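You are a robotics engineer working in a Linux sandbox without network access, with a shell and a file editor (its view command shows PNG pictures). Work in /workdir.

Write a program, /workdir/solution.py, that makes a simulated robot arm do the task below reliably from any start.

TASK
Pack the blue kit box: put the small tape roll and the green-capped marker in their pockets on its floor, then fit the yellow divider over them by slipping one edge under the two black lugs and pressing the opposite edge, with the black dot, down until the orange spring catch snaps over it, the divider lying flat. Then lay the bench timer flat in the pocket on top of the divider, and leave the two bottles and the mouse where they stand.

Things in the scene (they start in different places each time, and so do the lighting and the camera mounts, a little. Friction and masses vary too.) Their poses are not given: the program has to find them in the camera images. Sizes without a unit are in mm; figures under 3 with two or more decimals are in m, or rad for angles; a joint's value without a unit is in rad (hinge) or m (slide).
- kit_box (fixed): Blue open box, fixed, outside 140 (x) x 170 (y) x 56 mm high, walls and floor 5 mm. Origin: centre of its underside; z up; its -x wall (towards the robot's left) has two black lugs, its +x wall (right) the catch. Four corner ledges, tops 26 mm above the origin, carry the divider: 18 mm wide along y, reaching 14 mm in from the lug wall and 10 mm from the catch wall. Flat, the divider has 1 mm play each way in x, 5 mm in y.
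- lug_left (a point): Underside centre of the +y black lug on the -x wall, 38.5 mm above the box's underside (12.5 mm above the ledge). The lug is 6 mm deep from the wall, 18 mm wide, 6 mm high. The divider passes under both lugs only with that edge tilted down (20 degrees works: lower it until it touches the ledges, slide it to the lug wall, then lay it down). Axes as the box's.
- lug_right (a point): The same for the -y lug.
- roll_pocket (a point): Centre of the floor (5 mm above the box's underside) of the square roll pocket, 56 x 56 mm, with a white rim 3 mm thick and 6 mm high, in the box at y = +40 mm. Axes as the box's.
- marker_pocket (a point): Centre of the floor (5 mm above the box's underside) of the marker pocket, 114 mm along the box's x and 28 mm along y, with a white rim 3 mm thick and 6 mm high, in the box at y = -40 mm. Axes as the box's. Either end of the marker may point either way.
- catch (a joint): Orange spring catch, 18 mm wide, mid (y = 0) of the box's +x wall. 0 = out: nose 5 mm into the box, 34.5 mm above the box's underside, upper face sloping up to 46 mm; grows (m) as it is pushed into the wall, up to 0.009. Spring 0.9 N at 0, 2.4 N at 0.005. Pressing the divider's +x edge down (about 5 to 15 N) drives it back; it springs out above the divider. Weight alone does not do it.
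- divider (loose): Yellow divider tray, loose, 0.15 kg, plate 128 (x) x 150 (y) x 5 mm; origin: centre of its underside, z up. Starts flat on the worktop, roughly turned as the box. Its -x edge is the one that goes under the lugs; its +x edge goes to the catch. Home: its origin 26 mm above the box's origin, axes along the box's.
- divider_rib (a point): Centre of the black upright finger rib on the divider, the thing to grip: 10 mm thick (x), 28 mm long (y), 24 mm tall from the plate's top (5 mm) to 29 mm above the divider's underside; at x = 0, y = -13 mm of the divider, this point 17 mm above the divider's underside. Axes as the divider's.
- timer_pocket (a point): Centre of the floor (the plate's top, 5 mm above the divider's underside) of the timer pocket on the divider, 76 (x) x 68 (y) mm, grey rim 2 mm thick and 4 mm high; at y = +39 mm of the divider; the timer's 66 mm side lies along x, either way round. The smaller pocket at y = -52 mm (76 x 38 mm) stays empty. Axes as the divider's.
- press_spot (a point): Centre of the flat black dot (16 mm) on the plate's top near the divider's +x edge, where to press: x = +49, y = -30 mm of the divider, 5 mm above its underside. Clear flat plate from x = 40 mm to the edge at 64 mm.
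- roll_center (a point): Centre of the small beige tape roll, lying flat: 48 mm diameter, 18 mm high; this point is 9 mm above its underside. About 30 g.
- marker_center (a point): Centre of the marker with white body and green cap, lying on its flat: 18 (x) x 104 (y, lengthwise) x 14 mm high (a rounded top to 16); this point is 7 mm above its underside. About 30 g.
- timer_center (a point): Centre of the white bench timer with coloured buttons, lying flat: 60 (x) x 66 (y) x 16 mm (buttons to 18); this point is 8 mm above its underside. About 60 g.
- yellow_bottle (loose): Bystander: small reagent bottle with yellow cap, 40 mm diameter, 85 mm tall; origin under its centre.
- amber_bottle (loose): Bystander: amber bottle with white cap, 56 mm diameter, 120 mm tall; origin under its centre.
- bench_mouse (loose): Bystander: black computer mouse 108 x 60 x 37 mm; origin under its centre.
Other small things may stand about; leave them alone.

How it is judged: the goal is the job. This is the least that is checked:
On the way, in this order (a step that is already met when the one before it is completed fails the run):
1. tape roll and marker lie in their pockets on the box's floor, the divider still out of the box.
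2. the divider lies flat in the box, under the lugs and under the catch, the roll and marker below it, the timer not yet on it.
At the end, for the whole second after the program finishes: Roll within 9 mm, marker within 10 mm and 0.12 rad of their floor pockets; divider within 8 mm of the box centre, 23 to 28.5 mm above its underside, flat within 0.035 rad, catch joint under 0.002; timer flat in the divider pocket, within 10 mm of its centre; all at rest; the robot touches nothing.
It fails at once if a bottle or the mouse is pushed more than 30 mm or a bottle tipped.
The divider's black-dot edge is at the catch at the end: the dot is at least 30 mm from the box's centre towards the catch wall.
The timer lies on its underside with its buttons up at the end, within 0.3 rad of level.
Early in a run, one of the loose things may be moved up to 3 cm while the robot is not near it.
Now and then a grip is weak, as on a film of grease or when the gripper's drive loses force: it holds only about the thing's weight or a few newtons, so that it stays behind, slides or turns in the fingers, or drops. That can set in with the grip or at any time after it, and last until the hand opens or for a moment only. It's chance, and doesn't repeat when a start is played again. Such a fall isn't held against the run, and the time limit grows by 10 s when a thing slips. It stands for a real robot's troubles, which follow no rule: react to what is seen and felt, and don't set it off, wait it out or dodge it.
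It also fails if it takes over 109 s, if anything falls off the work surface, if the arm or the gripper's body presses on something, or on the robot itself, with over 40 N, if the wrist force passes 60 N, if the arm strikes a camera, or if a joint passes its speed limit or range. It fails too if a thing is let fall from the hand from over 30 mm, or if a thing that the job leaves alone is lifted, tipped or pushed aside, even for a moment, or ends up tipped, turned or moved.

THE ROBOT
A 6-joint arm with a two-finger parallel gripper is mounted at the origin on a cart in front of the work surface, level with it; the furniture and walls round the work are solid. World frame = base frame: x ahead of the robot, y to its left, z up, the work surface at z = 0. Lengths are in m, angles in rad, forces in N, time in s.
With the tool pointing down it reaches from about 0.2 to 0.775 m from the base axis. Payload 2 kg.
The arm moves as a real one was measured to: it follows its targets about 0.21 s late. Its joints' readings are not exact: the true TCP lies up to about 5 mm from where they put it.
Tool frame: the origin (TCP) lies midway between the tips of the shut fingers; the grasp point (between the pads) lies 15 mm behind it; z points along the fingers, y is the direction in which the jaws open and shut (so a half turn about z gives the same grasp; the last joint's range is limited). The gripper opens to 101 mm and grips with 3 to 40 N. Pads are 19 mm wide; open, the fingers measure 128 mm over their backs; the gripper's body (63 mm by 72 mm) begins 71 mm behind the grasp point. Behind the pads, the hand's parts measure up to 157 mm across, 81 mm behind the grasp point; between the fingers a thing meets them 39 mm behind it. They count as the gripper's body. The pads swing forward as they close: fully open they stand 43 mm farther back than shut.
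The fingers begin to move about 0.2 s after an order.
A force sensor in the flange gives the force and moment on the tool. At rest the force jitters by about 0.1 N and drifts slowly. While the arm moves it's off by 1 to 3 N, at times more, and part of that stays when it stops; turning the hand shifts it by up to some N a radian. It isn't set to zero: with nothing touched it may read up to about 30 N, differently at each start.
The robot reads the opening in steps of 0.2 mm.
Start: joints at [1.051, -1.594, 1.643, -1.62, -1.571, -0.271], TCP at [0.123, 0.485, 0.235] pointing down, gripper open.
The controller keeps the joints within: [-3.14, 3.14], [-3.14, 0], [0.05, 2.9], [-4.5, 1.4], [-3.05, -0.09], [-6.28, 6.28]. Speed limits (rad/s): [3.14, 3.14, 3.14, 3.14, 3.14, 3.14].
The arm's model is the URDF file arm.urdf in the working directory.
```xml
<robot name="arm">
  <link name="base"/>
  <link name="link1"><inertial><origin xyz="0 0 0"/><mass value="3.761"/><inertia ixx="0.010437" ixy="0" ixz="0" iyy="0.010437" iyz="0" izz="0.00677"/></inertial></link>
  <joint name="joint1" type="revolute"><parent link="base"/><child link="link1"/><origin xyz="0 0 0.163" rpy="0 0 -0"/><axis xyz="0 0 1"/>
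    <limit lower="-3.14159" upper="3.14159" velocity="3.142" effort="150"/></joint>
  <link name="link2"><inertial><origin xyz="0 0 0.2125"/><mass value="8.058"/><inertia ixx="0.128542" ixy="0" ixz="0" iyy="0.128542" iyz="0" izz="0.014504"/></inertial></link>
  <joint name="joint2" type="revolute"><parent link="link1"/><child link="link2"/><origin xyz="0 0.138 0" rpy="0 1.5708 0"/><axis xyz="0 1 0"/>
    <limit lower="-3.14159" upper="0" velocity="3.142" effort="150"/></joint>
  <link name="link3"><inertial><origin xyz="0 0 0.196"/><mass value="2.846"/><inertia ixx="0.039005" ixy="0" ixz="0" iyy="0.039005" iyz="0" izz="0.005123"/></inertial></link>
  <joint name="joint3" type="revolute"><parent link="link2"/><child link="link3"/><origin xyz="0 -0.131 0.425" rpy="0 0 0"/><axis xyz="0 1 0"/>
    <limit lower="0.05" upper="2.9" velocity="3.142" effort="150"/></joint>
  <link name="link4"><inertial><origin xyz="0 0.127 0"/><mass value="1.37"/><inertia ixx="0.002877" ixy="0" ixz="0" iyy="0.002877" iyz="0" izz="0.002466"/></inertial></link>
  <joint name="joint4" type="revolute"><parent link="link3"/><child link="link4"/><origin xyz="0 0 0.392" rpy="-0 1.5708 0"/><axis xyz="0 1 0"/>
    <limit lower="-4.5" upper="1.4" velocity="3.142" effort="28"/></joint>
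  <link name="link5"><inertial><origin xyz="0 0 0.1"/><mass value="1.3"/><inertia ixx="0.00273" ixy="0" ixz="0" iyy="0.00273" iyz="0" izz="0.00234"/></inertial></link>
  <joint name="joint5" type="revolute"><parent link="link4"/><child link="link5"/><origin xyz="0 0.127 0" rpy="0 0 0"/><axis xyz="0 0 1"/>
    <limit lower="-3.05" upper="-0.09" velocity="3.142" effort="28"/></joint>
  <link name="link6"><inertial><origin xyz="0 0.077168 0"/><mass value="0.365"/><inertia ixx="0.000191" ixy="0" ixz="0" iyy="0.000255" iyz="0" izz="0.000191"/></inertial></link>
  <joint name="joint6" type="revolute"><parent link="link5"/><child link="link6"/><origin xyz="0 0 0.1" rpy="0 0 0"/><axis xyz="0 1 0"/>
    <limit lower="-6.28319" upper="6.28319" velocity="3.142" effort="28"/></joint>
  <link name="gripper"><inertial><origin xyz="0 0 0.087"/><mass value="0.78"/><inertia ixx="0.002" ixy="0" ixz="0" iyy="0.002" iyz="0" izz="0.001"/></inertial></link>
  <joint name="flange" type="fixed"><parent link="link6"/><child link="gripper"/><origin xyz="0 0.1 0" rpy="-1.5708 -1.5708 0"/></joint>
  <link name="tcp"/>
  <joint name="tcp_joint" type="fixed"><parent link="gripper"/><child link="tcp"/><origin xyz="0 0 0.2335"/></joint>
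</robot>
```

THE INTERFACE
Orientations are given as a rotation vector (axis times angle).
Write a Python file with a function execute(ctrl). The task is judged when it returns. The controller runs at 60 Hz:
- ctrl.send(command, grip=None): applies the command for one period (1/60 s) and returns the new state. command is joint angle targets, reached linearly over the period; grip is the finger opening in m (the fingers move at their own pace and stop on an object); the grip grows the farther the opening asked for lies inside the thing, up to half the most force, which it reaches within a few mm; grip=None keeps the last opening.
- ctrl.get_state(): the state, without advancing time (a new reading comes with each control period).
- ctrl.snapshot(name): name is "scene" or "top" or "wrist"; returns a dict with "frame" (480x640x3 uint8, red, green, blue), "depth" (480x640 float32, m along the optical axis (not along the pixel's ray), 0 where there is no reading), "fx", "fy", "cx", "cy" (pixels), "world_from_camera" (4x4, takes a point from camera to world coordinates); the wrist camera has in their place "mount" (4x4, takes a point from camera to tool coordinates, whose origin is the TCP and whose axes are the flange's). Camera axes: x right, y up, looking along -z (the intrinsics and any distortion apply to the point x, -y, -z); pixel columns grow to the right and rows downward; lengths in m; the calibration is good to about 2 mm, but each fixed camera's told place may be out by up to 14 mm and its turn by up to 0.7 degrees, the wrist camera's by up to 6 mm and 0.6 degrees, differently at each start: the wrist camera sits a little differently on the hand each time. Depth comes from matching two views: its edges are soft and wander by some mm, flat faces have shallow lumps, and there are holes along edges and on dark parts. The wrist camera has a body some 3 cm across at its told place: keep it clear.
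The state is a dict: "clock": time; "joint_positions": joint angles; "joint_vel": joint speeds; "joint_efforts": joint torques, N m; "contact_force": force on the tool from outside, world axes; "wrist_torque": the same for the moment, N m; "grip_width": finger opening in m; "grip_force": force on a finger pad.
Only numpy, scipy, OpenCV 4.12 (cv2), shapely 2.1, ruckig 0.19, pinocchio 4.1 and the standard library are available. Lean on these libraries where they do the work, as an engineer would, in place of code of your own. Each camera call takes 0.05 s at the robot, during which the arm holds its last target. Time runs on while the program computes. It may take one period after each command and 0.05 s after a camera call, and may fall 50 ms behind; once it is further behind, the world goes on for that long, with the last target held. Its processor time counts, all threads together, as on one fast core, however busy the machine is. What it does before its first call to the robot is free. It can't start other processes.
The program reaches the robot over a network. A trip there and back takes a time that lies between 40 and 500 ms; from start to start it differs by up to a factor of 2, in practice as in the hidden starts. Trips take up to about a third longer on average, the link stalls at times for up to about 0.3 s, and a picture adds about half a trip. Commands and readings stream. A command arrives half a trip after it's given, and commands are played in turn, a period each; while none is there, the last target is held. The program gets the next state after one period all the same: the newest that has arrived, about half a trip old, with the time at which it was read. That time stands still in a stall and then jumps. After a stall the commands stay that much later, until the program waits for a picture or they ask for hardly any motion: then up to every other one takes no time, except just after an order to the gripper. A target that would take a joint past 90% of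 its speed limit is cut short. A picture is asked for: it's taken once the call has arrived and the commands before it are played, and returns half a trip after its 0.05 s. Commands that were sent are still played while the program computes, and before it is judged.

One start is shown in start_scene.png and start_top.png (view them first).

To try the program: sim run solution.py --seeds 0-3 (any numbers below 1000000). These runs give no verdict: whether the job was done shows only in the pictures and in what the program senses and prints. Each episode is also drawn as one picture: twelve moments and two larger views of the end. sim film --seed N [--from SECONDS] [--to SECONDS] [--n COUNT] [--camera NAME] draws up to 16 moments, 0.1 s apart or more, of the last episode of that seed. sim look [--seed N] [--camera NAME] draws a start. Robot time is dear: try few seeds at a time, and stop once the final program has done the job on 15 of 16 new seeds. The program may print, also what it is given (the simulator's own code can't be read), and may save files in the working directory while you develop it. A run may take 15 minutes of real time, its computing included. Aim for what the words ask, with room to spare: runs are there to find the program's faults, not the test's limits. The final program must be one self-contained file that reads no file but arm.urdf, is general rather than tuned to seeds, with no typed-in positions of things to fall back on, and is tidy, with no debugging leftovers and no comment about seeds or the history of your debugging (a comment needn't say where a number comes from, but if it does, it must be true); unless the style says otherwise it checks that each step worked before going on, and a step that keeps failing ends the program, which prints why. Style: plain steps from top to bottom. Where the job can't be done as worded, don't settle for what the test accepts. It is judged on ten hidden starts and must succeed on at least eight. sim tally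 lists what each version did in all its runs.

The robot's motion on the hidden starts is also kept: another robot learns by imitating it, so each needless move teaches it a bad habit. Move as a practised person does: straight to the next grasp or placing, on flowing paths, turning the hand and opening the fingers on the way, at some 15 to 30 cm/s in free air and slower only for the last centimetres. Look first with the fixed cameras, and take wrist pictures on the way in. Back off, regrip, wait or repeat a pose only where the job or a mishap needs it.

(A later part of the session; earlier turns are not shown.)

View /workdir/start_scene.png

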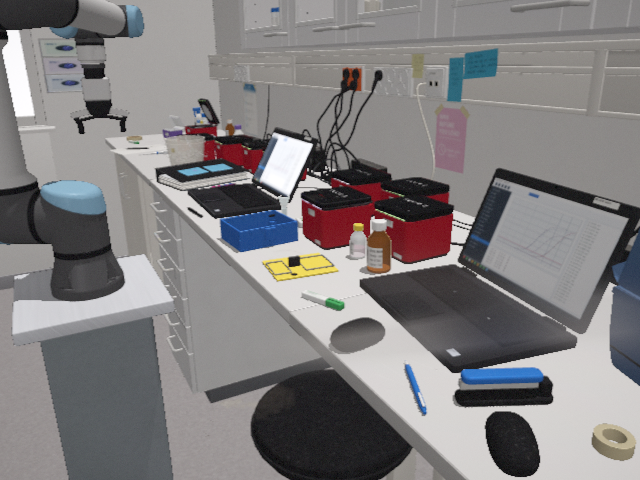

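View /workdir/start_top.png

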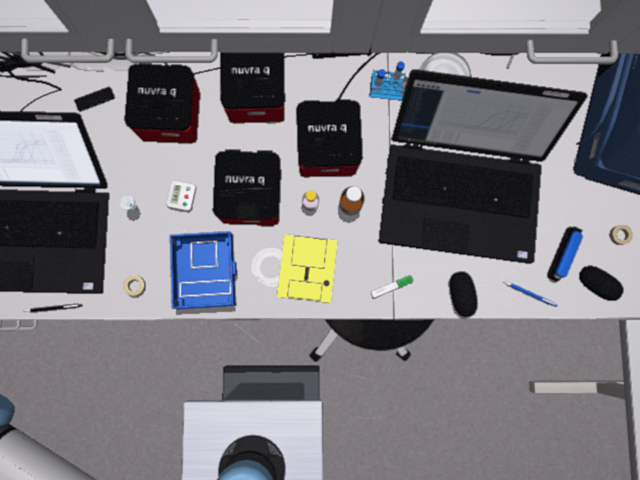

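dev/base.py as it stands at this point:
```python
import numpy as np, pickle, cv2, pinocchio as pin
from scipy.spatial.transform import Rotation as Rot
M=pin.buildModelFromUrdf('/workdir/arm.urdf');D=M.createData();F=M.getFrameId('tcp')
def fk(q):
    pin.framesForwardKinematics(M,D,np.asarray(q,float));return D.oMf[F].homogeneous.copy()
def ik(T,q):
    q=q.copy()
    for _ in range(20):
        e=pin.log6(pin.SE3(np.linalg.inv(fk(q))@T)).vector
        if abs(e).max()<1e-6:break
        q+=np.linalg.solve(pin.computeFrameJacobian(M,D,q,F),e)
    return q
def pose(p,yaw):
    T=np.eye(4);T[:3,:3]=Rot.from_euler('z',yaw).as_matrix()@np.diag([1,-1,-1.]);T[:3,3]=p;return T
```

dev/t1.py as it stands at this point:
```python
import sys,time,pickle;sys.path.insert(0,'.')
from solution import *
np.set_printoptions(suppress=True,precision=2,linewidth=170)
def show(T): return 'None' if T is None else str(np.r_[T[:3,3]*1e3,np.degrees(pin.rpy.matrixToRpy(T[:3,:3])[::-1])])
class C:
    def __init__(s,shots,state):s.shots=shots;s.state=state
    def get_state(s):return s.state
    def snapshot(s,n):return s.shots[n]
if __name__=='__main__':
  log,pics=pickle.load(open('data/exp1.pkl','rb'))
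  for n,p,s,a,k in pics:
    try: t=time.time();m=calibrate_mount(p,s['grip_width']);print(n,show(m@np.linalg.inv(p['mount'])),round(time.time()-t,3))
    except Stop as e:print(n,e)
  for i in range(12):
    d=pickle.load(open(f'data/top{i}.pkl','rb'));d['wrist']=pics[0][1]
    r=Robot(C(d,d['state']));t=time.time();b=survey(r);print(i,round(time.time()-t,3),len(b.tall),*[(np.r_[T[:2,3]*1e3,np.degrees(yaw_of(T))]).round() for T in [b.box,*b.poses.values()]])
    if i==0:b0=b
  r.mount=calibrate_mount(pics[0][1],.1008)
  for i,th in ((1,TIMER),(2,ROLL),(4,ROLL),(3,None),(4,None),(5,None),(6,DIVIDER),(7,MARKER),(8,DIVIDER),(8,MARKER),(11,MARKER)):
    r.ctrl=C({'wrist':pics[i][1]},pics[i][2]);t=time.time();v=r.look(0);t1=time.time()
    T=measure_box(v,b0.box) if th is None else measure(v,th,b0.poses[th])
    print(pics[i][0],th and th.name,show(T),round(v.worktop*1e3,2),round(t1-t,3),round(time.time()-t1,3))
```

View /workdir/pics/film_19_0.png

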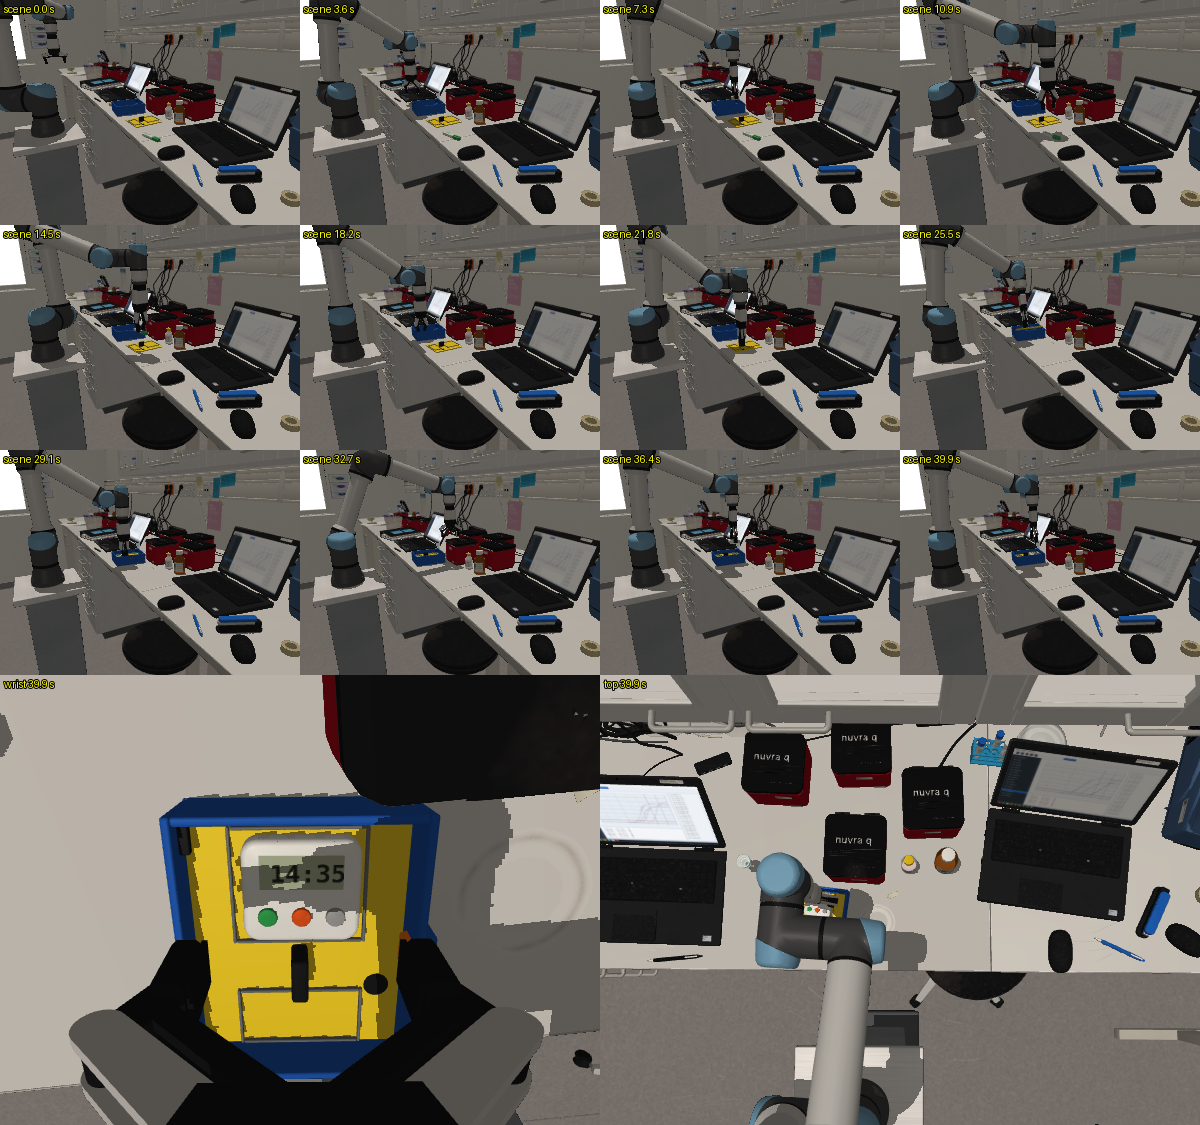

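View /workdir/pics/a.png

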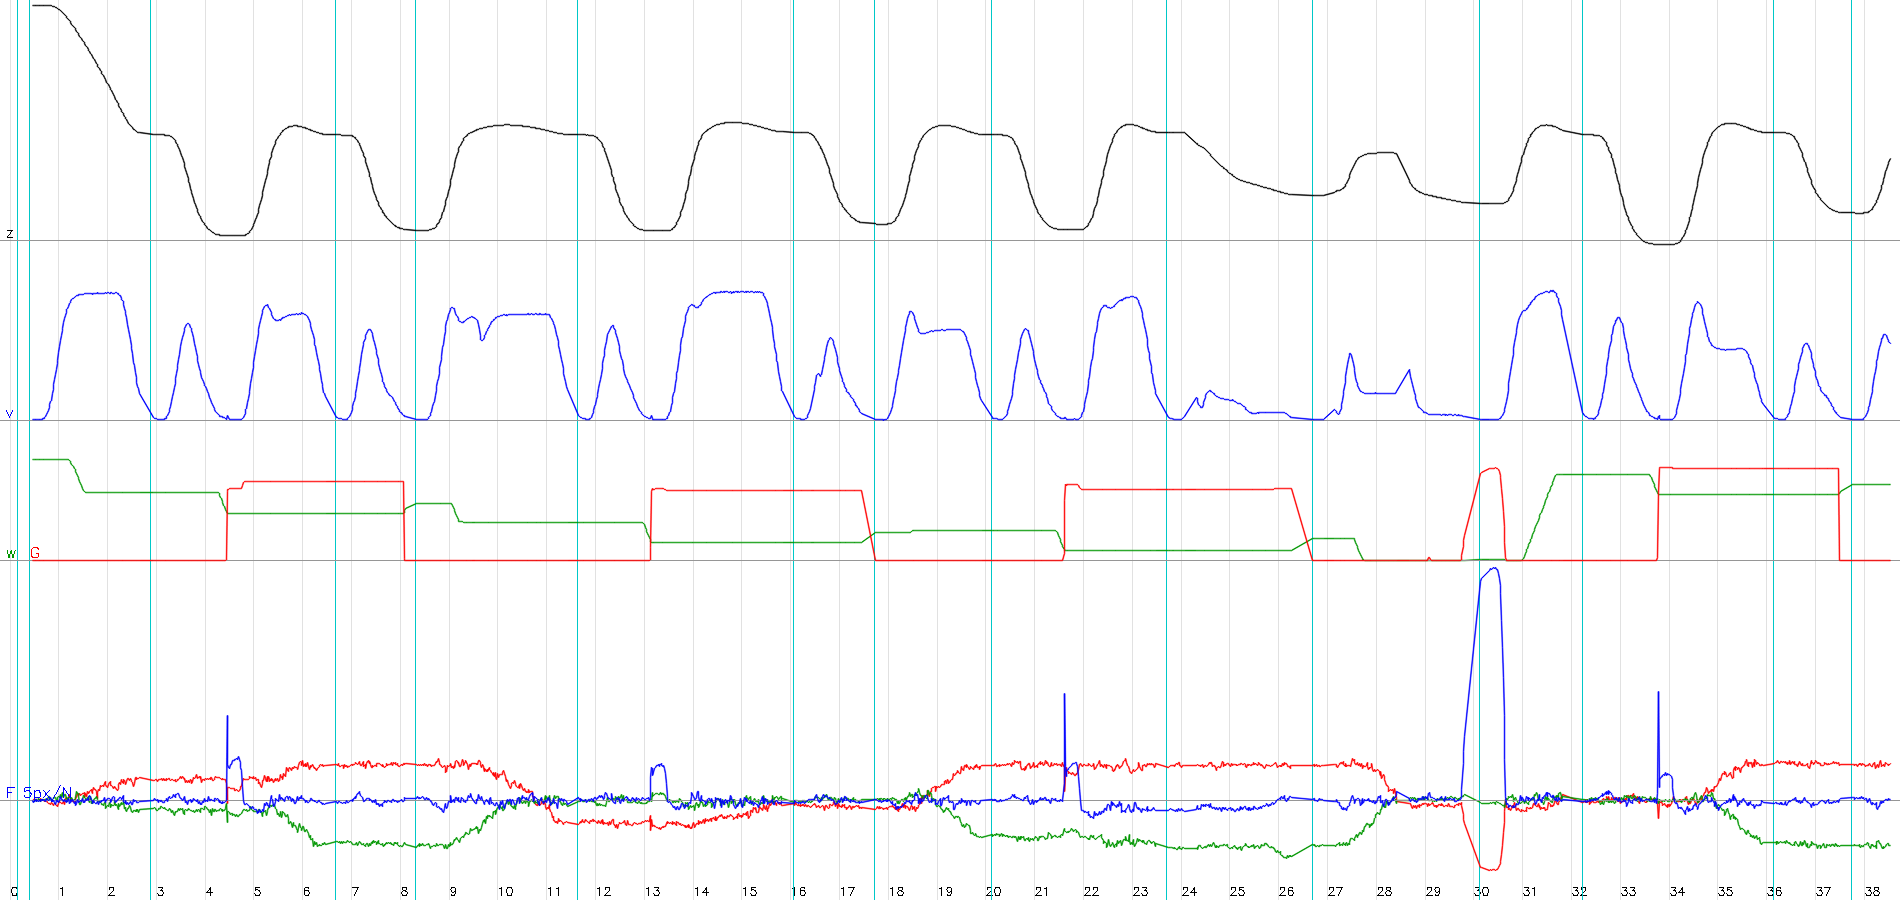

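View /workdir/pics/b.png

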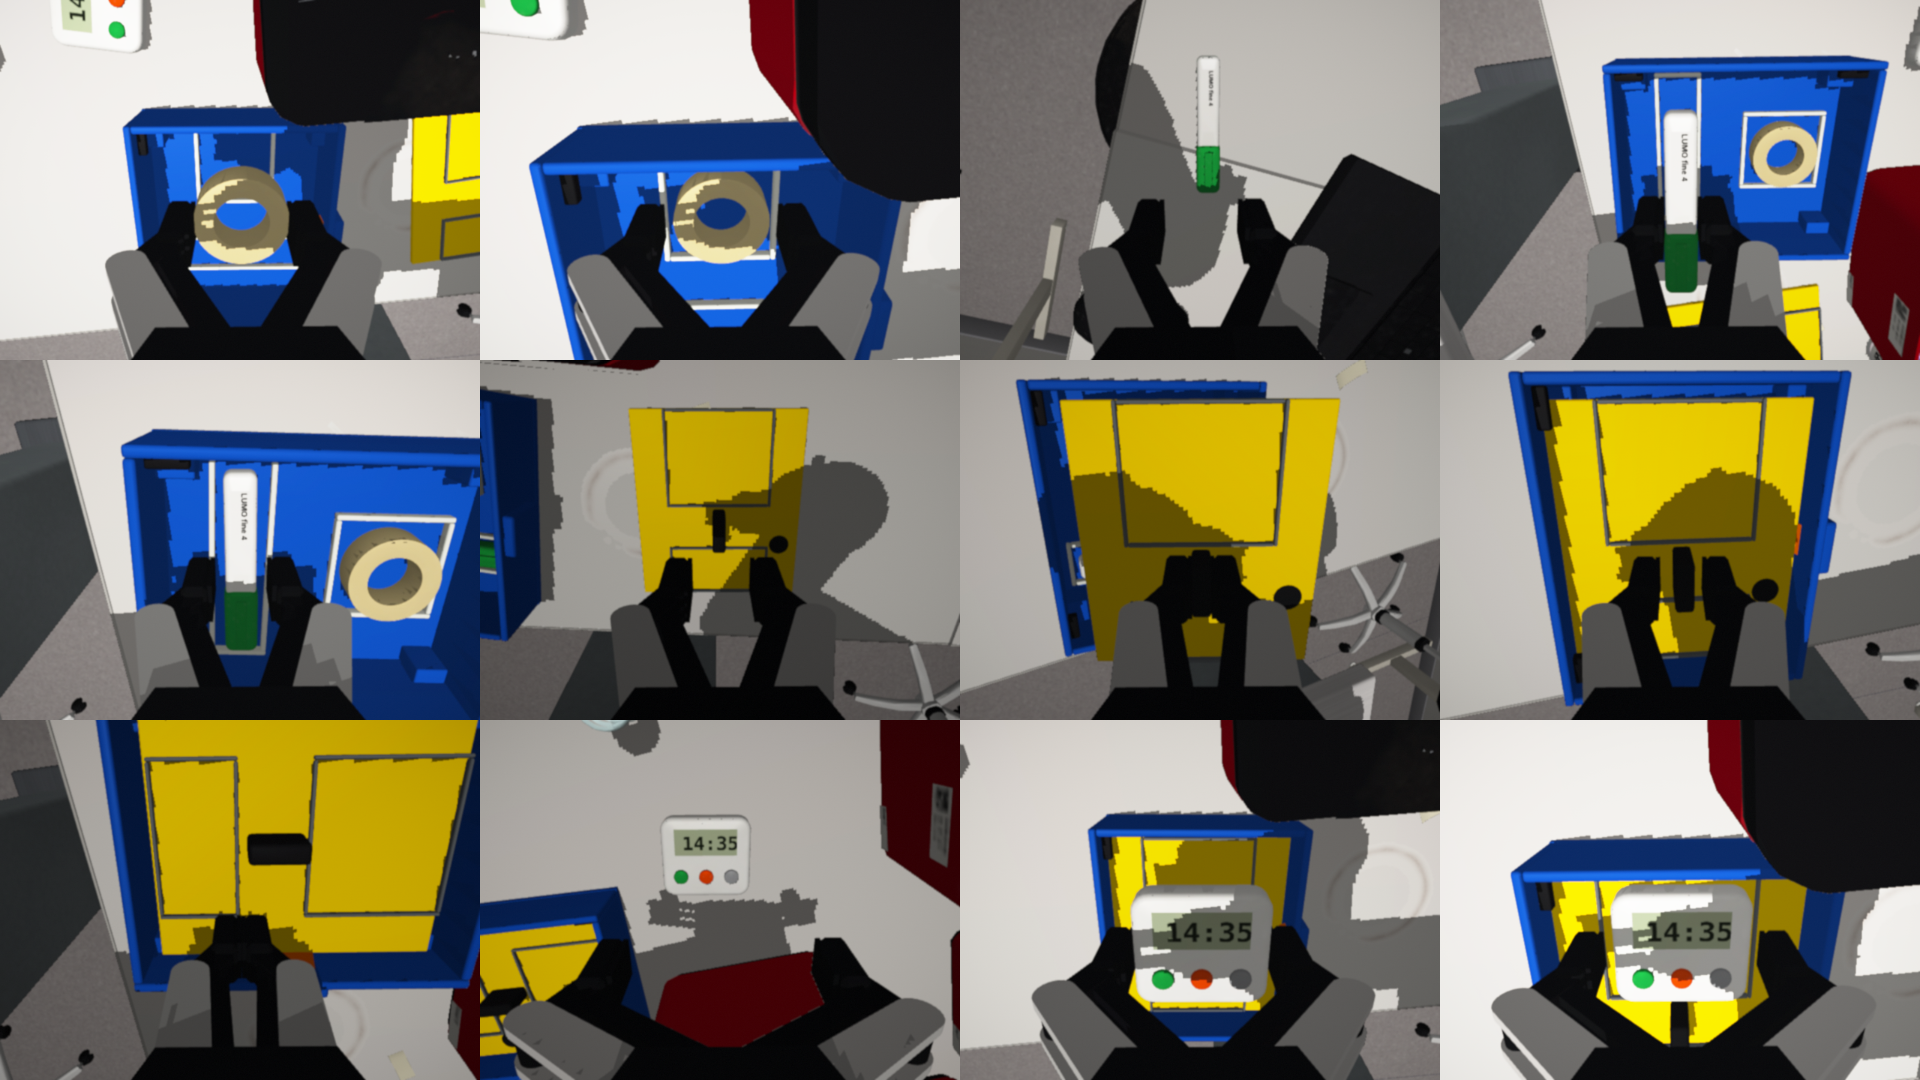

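```bash
cd /workdir; cat > dev/pr.py <<'E'
import sys;sys.path.insert(0,'dev')
from base import *
np.set_printoptions(suppress=True,precision=1,linewidth=170)
log,pics=pickle.load(open(sys.argv[1],'rb'));a,b=map(float,sys.argv[2:4]);f0=None
for q,g,s in log[::int(sys.argv[4])]:
    if a<s['clock']<b:
        if f0 is None:f0=s['contact_force'];t0=s['wrist_torque']
        print('%.2f'%s['clock'],fk(q)[:3,3]*1e3,fk(s['joint_positions'])[:3,3]*1e3,s['contact_force']-f0,(s['wrist_torque']-t0)*100,'w %.1f G %.1f'%(s['grip_width']*1e3,s['grip_force']))
E
python3 dev/pr.py data/run_89028.pkl 28.5 30.7 3; sim film --seed 0 --from 28.6 --to 30.2 --n 4 --camera wrist
```

```text
28.68 [425.9  67.8  43.1] [426.5  68.4  58.9] [0. 0. 0.] [0. 0. 0.] w -0.0 G 0.0
28.74 [425.9  67.8  42.6] [426.2  68.1  54. ] [-1.   0.1  0.2] [ 1.   0.  -1.8] w -0.0 G 0.0
28.79 [425.9  67.8  42.1] [426.  68.  51.] [-0.5 -0.2 -0. ] [-0.2  0.7 -0.3] w -0.0 G 0.0
28.84 [425.9  67.8  41.6] [426.   67.9  49.1] [-0.5 -0.  -0.3] [ 1.3  0.3 -1. ] w -0.0 G 0.0
28.89 [425.9  67.8  41.1] [426.   67.9  47.8] [-0.2 -0.5  0.3] [-0.8  0.8 -0.8] w -0.0 G 0.0
28.94 [425.9  67.8  40.6] [425.9  67.8  46.7] [ 0.  -0.   0.7] [ 0.  -0.4 -1.6] w -0.0 G 0.0
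28.99 [425.9  67.8  40.1] [425.9  67.8  45.9] [-0.  -0.3  0.5] [ 0.8 -0.3 -0.1] w -0.0 G 0.0
29.04 [425.9  67.8  39.6] [425.9  67.8  45.2] [-0.3 -0.   0.1] [-0.1 -0.4 -1.1] w -0.0 G 0.0
29.09 [425.9  67.8  39.1] [426.   67.8  44.6] [-0.5 -0.4  1.5] [-5.4  8.8  0.3] w 0.0 G 0.6
29.14 [425.9  67.8  38.6] [425.9  67.8  44. ] [ 0.  -0.4  0.5] [ 0.1 -0.6 -0.8] w -0.0 G 0.0
29.19 [425.9  67.8  38.1] [425.9  67.8  43.5] [-0.6 -0.5  0.4] [ 0.3 -0.7 -0.3] w -0.0 G 0.0
29.24 [425.9  67.8  37.6] [425.9  67.8  42.9] [-0.4 -0.4  0.2] [ 0.2 -1.2 -0.9] w -0.0 G 0.0
29.29 [425.9  67.8  37.1] [425.9  67.8  42.4] [-0.3 -0.5  0.1] [ 1.1 -1.3 -1.4] w -0.0 G 0.0
29.34 [425.9  67.8  36.6] [425.9  67.8  41.9] [-0.3  0.2  0.6] [-0.3  0.5 -1.8] w -0.0 G 0.0
29.39 [425.9  67.8  36.1] [425.9  67.8  41.4] [-0.6  0.1 -0.2] [ 1.3 -0.9  0.2] w -0.0 G 0.0
29.44 [425.9  67.8  35.6] [425.9  67.8  40.9] [-0.5 -0.   0.1] [-0.1 -0.6 -0.5] w -0.0 G 0.0
29.49 [425.9  67.8  35.1] [425.9  67.8  40.4] [-0.4  0.2  0.4] [ 0.6 -1.4 -0.9] w -0.0 G 0.0
29.54 [425.9  67.8  34.6] [425.9  67.8  39.9] [-0.7  0.4  0.2] [ 1.9  0.1 -1.1] w -0.0 G 0.0
29.59 [425.9  67.8  34.4] [425.9  67.8  39.4] [-0.9  0.2  0.3] [ 1.1  0.2 -1.7] w -0.0 G 0.0
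29.64 [425.9  67.8  34.4] [425.9  67.8  38.9] [-0.2  0.1 -0.2] [-0.4 -2.9 -0. ] w -0.0 G 0.0
29.69 [425.9  67.8  34.4] [425.9  67.8  38.4] [-0.1 -0.2 -0. ] [-0.5 -1.8  0.4] w -0.0 G 0.0
29.74 [425.9  67.8  34.4] [425.9  67.8  37.9] [0.1 0.3 0.6] [ 2.1 -0.8 -0.8] w -0.0 G 0.2
29.79 [425.9  67.8  34.4] [426.   67.8  37.5] [-3.3  0.6  9.7] [15.8 94.3  1.3] w 0.0 G 4.8
30.15 [425.9  67.8  34.5] [427.3  67.5  36.6] [-12.9  -1.   44.4] [ 13.  430.8   9.5] w 0.3 G 21.9
30.15 [425.9  67.8  35. ] [427.3  67.5  36.6] [-12.9  -1.   44.4] [ 13.  430.8   9.5] w 0.3 G 21.9
30.15 [425.9  67.8  36.8] [427.3  67.5  36.6] [-12.9  -1.   44.4] [ 13.  430.8   9.5] w 0.3 G 21.9
30.15 [425.9  67.8  40.5] [427.3  67.5  36.6] [-12.9  -1.   44.4] [ 13.  430.8   9.5] w 0.3 G 21.9
30.34 [425.9  67.8  46.1] [427.4  67.4  36.5] [-13.2  -0.8  46.3] [ 11.1 451.2  11.1] w 0.3 G 22.9
30.40 [425.9  67.8  53.8] [427.4  67.4  36.5] [-13.3  -0.7  46.5] [ 11.7 454.4  11.2] w 0.3 G 23.0
30.45 [426.   67.8  63.5] [427.4  67.4  36.5] [-13.4  -0.8  46.5] [ 12.3 456.8  11.3] w 0.3 G 23.0
30.50 [427.1  68.6  74.9] [427.4  67.4  36.5] [-12.9  -0.8  45.4] [ 12.2 443.4  10.2] w 0.3 G 22.5
30.54 [430.5  70.8  86.7] [427.3  67.4  36.6] [-11.6  -0.9  41.3] [  6.2 400.5   8.7] w 0.3 G 20.6
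30.60 [436.8  75.1  97.2] [427.1  67.5  37. ] [-5.9 -1.5 24.5] [-18.6 205.9   5.1] w 0.3 G 12.2
30.65 [445.5  80.9 104.6] [426.6  67.5  37.9] [ 0.8 -0.9  0.8] [-23.5 -32.5  -1. ] w 0.0 G 0.6
picture: /workdir/pics/part_0_0.png
```

```bash
cd /workdir; cat > dev/t5.py <<'E'
from t1 import *
log,pics=pickle.load(open(sys.argv[1],'rb'))
r=Robot(C({'top':pics[0][1],'wrist':pics[1][1]},pics[0][2]));b=survey(r);r.depth_scale=float(sys.argv[2])
for i,p in enumerate(pics[2:]):
    r.ctrl=C({'wrist':p[1]},p[2]);z=r.forward(p[2]['joint_positions'])[2,3];v=r.look(0,z>.09)
    cmd=r.forward(log[p[4]-1][0]);J=pin.computeFrameJacobian(r.model,r.data,p[2]['joint_positions'],r.tcp,pin.LOCAL_WORLD_ALIGNED)
    print(i,'%.2f'%p[2]['clock'],(v.tool-cmd)[:3,3]*1e3,(J@p[2]['joint_vel'])[:3]*1e3,show(measure_box(v,b.box,[0,1,5])),pin.log3(r.levellings[-1][1][0])*1e3)
E
python3 dev/t5.py data/run_89028.pkl 1.0034;python3 dev/pr.py data/run_89028.pkl 23.2 24.4 2; python3 dev/pr.py data/run_89028.pkl 25.2 27 6
```

```text
0 2.88 [-0.53  0.38  0.26] [ 5.47 -3.7  -1.95] [460.99 109.08   2.29 -97.3    0.     0.  ] [-7.37 -3.38  0.  ]
1 6.67 [-0.33  0.67  0.06] [ 3.48 -5.57  0.26] [461.34 110.95   2.66 -97.41   0.     0.  ] [-10.63   4.23  -0.  ]
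2 8.32 [-0.01  0.    0.09] [ 0.12 -0.7  -1.41] [461.85 111.39   2.66 -96.96   0.     0.  ] [-10.63   4.23  -0.  ]
3 11.63 [0.21 0.94 0.04] [-0.63 -8.26 -0.54] None [ 9.53 -2.44  0.  ]
4 16.05 [-0.03 -0.8   0.03] [1.38 7.22 0.51] [462.04 110.91   2.54 -96.77   0.     0.  ] [ 1.01 -2.9   0.  ]
5 17.73 [-0.    0.    0.11] [ 0.14  0.17 -0.63] [462.66 109.54   2.54 -96.91   0.     0.  ] [ 1.01 -2.9   0.  ]
6 20.12 [-0.11  0.61  0.06] [ 0.34 -3.97 -1.43] [464.28 109.84   2.59 -97.34   0.     0.  ] [-7.45  2.48 -0.  ]
7 23.69 [-0.08 -0.78 -0.06] [-1.16  7.31 -3.5 ] [461.51 113.03   2.15 -97.06   0.     0.  ] [-8.65  5.86 -0.  ]
8 26.68 [-0.01 -0.    0.01] [-2.51 -0.81 -2.37] [461.99 111.37   2.15 -96.94   0.     0.  ] [-8.65  5.86 -0.  ]
9 30.12 [ 1.3  -0.32  2.14] [ 0.55  0.72 -2.68] [463.07 109.81   2.54 -96.93   0.     0.  ] [-8.65  5.86 -0.  ]
10 32.22 [-1.38 -0.41  0.12] [14.44  3.78 -0.54] [461.89 111.88   2.88 -97.     0.     0.  ] [-0.46 -3.76 -0.  ]
11 36.14 [0.3  0.31 0.05] [-2.12 -4.03  0.14] [460.81 111.14   2.62 -97.29   0.     0.  ] [-10.66   3.95  -0.  ]
12 37.74 [-0.01 -0.    0.07] [ 0.33 -0.12 -1.3 ] [461.88 111.38   2.66 -96.97   0.     0.  ] [-10.66   3.95  -0.  ]
23.23 [451.5 106.5 107.5] [452.4  70.4 111.5] [0. 0. 0.] [0. 0. 0.] w 9.3 G 17.7
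23.27 [451.5 106.5 107.4] [452.3  76.6 110.8] [-0.2 -0.7 -0.3] [4.1 0.8 0.9] w 9.3 G 17.7
23.30 [451.5 106.5 107.4] [452.2  82.3 110.2] [ 0.4 -0.3  0.5] [ 8.6 -1.7  2.6] w 9.3 G 17.7
23.33 [451.5 106.5 107.4] [452.   87.2 109.6] [ 0.2  0.  -0. ] [12.3 -0.9  1.5] w 9.3 G 17.7
23.36 [451.5 106.5 107.4] [451.9  90.5 109.2] [ 0.3 -0.1 -0.3] [14.  -0.   2.2] w 9.3 G 17.7
23.40 [451.5 106.5 107.4] [451.8  95.  108.7] [ 0.4 -0.4 -0.1] [15.7 -2.1  2.5] w 9.3 G 17.7
23.43 [451.5 106.5 107.4] [451.7  97.8 108.3] [ 0.2 -0.3  0.3] [16.5 -1.7  3.6] w 9.3 G 17.7
23.47 [451.5 106.5 107.4] [451.6 100.  108. ] [ 0.1 -1.3 -0.4] [14.3 -1.5  2.1] w 9.3 G 17.7
23.75 [451.5 106.5 107.4] [451.4 106.1 107.4] [-0.3 -1.4 -0.3] [ 6.1 -0.7  3.5] w 9.3 G 17.7
23.79 [451.4 106.6 107.3] [451.4 106.3 107.3] [ 0.1 -1.5 -0.1] [ 4.4 -2.   5.2] w 9.3 G 17.7
23.81 [451.4 106.6 106.9] [451.4 106.3 107.3] [ 0.1 -1.5 -0.1] [ 4.7 -1.1  4.2] w 9.3 G 17.7
23.86 [451.3 106.8 105.9] [451.4 106.4 107.3] [ 0.1 -1.7 -0.4] [ 5.5 -1.5  3.4] w 9.3 G 17.7
23.89 [451.2 107.  104.1] [451.3 106.4 107.3] [ 0.3 -1.6 -0.5] [ 5.6 -0.6  4.7] w 9.3 G 17.7
23.93 [451.1 107.4 101.6] [451.3 106.5 107.3] [ 0.3 -1.7 -0.5] [ 5.4 -0.4  3.7] w 9.3 G 17.7
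23.96 [450.9 107.9  98.4] [451.3 106.5 107.3] [ 0.6 -1.3 -0.3] [ 4.4 -1.1  5.4] w 9.3 G 17.7
23.99 [450.6 108.4  94.9] [451.3 106.5 107.3] [ 0.1 -1.6 -0.2] [ 4.7 -1.1  4.4] w 9.3 G 17.7
24.02 [450.4 109.   91.3] [451.4 106.5 107.3] [ 0.2 -1.4 -0.3] [ 4.  -2.3  4.3] w 9.3 G 17.7
24.06 [450.2 109.4  87.7] [451.4 106.6 107.1] [ 0.2 -1.7 -0.4] [ 1.8 -0.1  4.5] w 9.3 G 17.7
24.06 [450.2 109.7  84.4] [451.4 106.6 107.1] [ 0.2 -1.7 -0.4] [ 1.8 -0.1  4.5] w 9.3 G 17.7
24.06 [450.2 109.8  81.6] [451.4 106.6 107.1] [ 0.2 -1.7 -0.4] [ 1.8 -0.1  4.5] w 9.3 G 17.7
24.06 [450.2 109.9  79.4] [451.4 106.6 107.1] [ 0.2 -1.7 -0.4] [ 1.8 -0.1  4.5] w 9.3 G 17.7
24.06 [450.2 109.9  77.7] [451.4 106.6 107.1] [ 0.2 -1.7 -0.4] [ 1.8 -0.1  4.5] w 9.3 G 17.7
24.06 [450.2 110.   76.3] [451.4 106.6 107.1] [ 0.2 -1.7 -0.4] [ 1.8 -0.1  4.5] w 9.3 G 17.7
24.06 [450.2 110.   75. ] [451.4 106.6 107.1] [ 0.2 -1.7 -0.4] [ 1.8 -0.1  4.5] w 9.3 G 17.7
24.06 [450.2 110.1  73.6] [451.4 106.6 107.1] [ 0.2 -1.7 -0.4] [ 1.8 -0.1  4.5] w 9.3 G 17.7
24.32 [450.2 110.1  72.3] [450.6 108.3  96.1] [ 0.2 -1.4  0.7] [ 6.9 -0.3  4.2] w 9.3 G 17.7
24.36 [450.2 110.1  71. ] [450.5 108.4  94.9] [ 0. -1. -0.] [ 8.4 -2.3  4.7] w 9.3 G 17.7
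24.39 [450.2 110.2  69.7] [450.5 108.6  94. ] [-0.1 -1.   0. ] [ 8.3 -0.9  4.8] w 9.3 G 17.7
25.23 [451.  116.3  52.2] [450.5 113.7  59.7] [0. 0. 0.] [0. 0. 0.] w 9.3 G 17.7
25.32 [450.9 116.   50.8] [450.8 115.9  58.1] [-0.6  0.9  0.2] [ 1.  -0.9 -0.9] w 9.3 G 17.7
25.43 [450.9 115.6  49.3] [450.9 116.8  56.7] [-0.3  0.5 -0.4] [-8.6 -1.7 -1.1] w 9.3 G 17.7
25.52 [450.9 115.4  47.8] [450.9 116.9  55.3] [-0.1  0.4  0. ] [-14.8   1.1  -2.4] w 9.3 G 17.7
25.62 [450.8 115.1  46.3] [450.8 116.7  53.9] [-0.5  0.2  0.4] [-24.    1.6  -3.4] w 9.3 G 17.7
25.72 [450.8 114.9  44.9] [450.8 116.4  52.6] [-1.   1.1  0.5] [-31.7   1.1  -5. ] w 9.3 G 17.7
25.82 [450.8 114.8  44.7] [450.8 116.   51.1] [-0.5  0.1  0.7] [-53.4   1.3  -5.1] w 9.3 G 17.7
25.92 [450.8 114.8  44.7] [450.8 115.7  49.7] [-0.  -0.   1.1] [-77.9   0.8  -3.7] w 9.3 G 17.8
26.02 [450.8 114.8  44.7] [450.8 115.3  48.2] [-0.5 -0.6  1.9] [-105.9    4.5   -3.4] w 9.3 G 17.8
26.12 [450.8 114.8  44.7] [450.8 115.   46.8] [-0.2 -1.7  2.3] [-129.6    8.1   -3.6] w 9.3 G 17.9
26.23 [450.8 114.8  44.7] [450.8 114.7  45.6] [-0.6 -1.4  2.4] [-134.9   13.7   -6.1] w 9.3 G 17.9
26.74 [450.8 114.8  44.8] [450.8 114.8  44.7] [-0.5  0.7  1.8] [-79.4   8.2 -12.1] w 21.9 G 0.0
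26.84 [450.8 114.8  48. ] [450.8 114.8  44.7] [-0.5  0.5  2.1] [-79.4   8.2 -11.2] w 21.9 G 0.0
26.92 [450.8 114.8  58.7] [450.8 114.8  44.7] [-0.4  0.5  1.8] [-80.7   7.4 -11.6] w 21.9 G 0.0
26.92 [450.6 114.5  77.1] [450.8 114.8  44.7] [-0.4  0.5  1.8] [-80.7   7.4 -11.6] w 21.9 G 0.0
```

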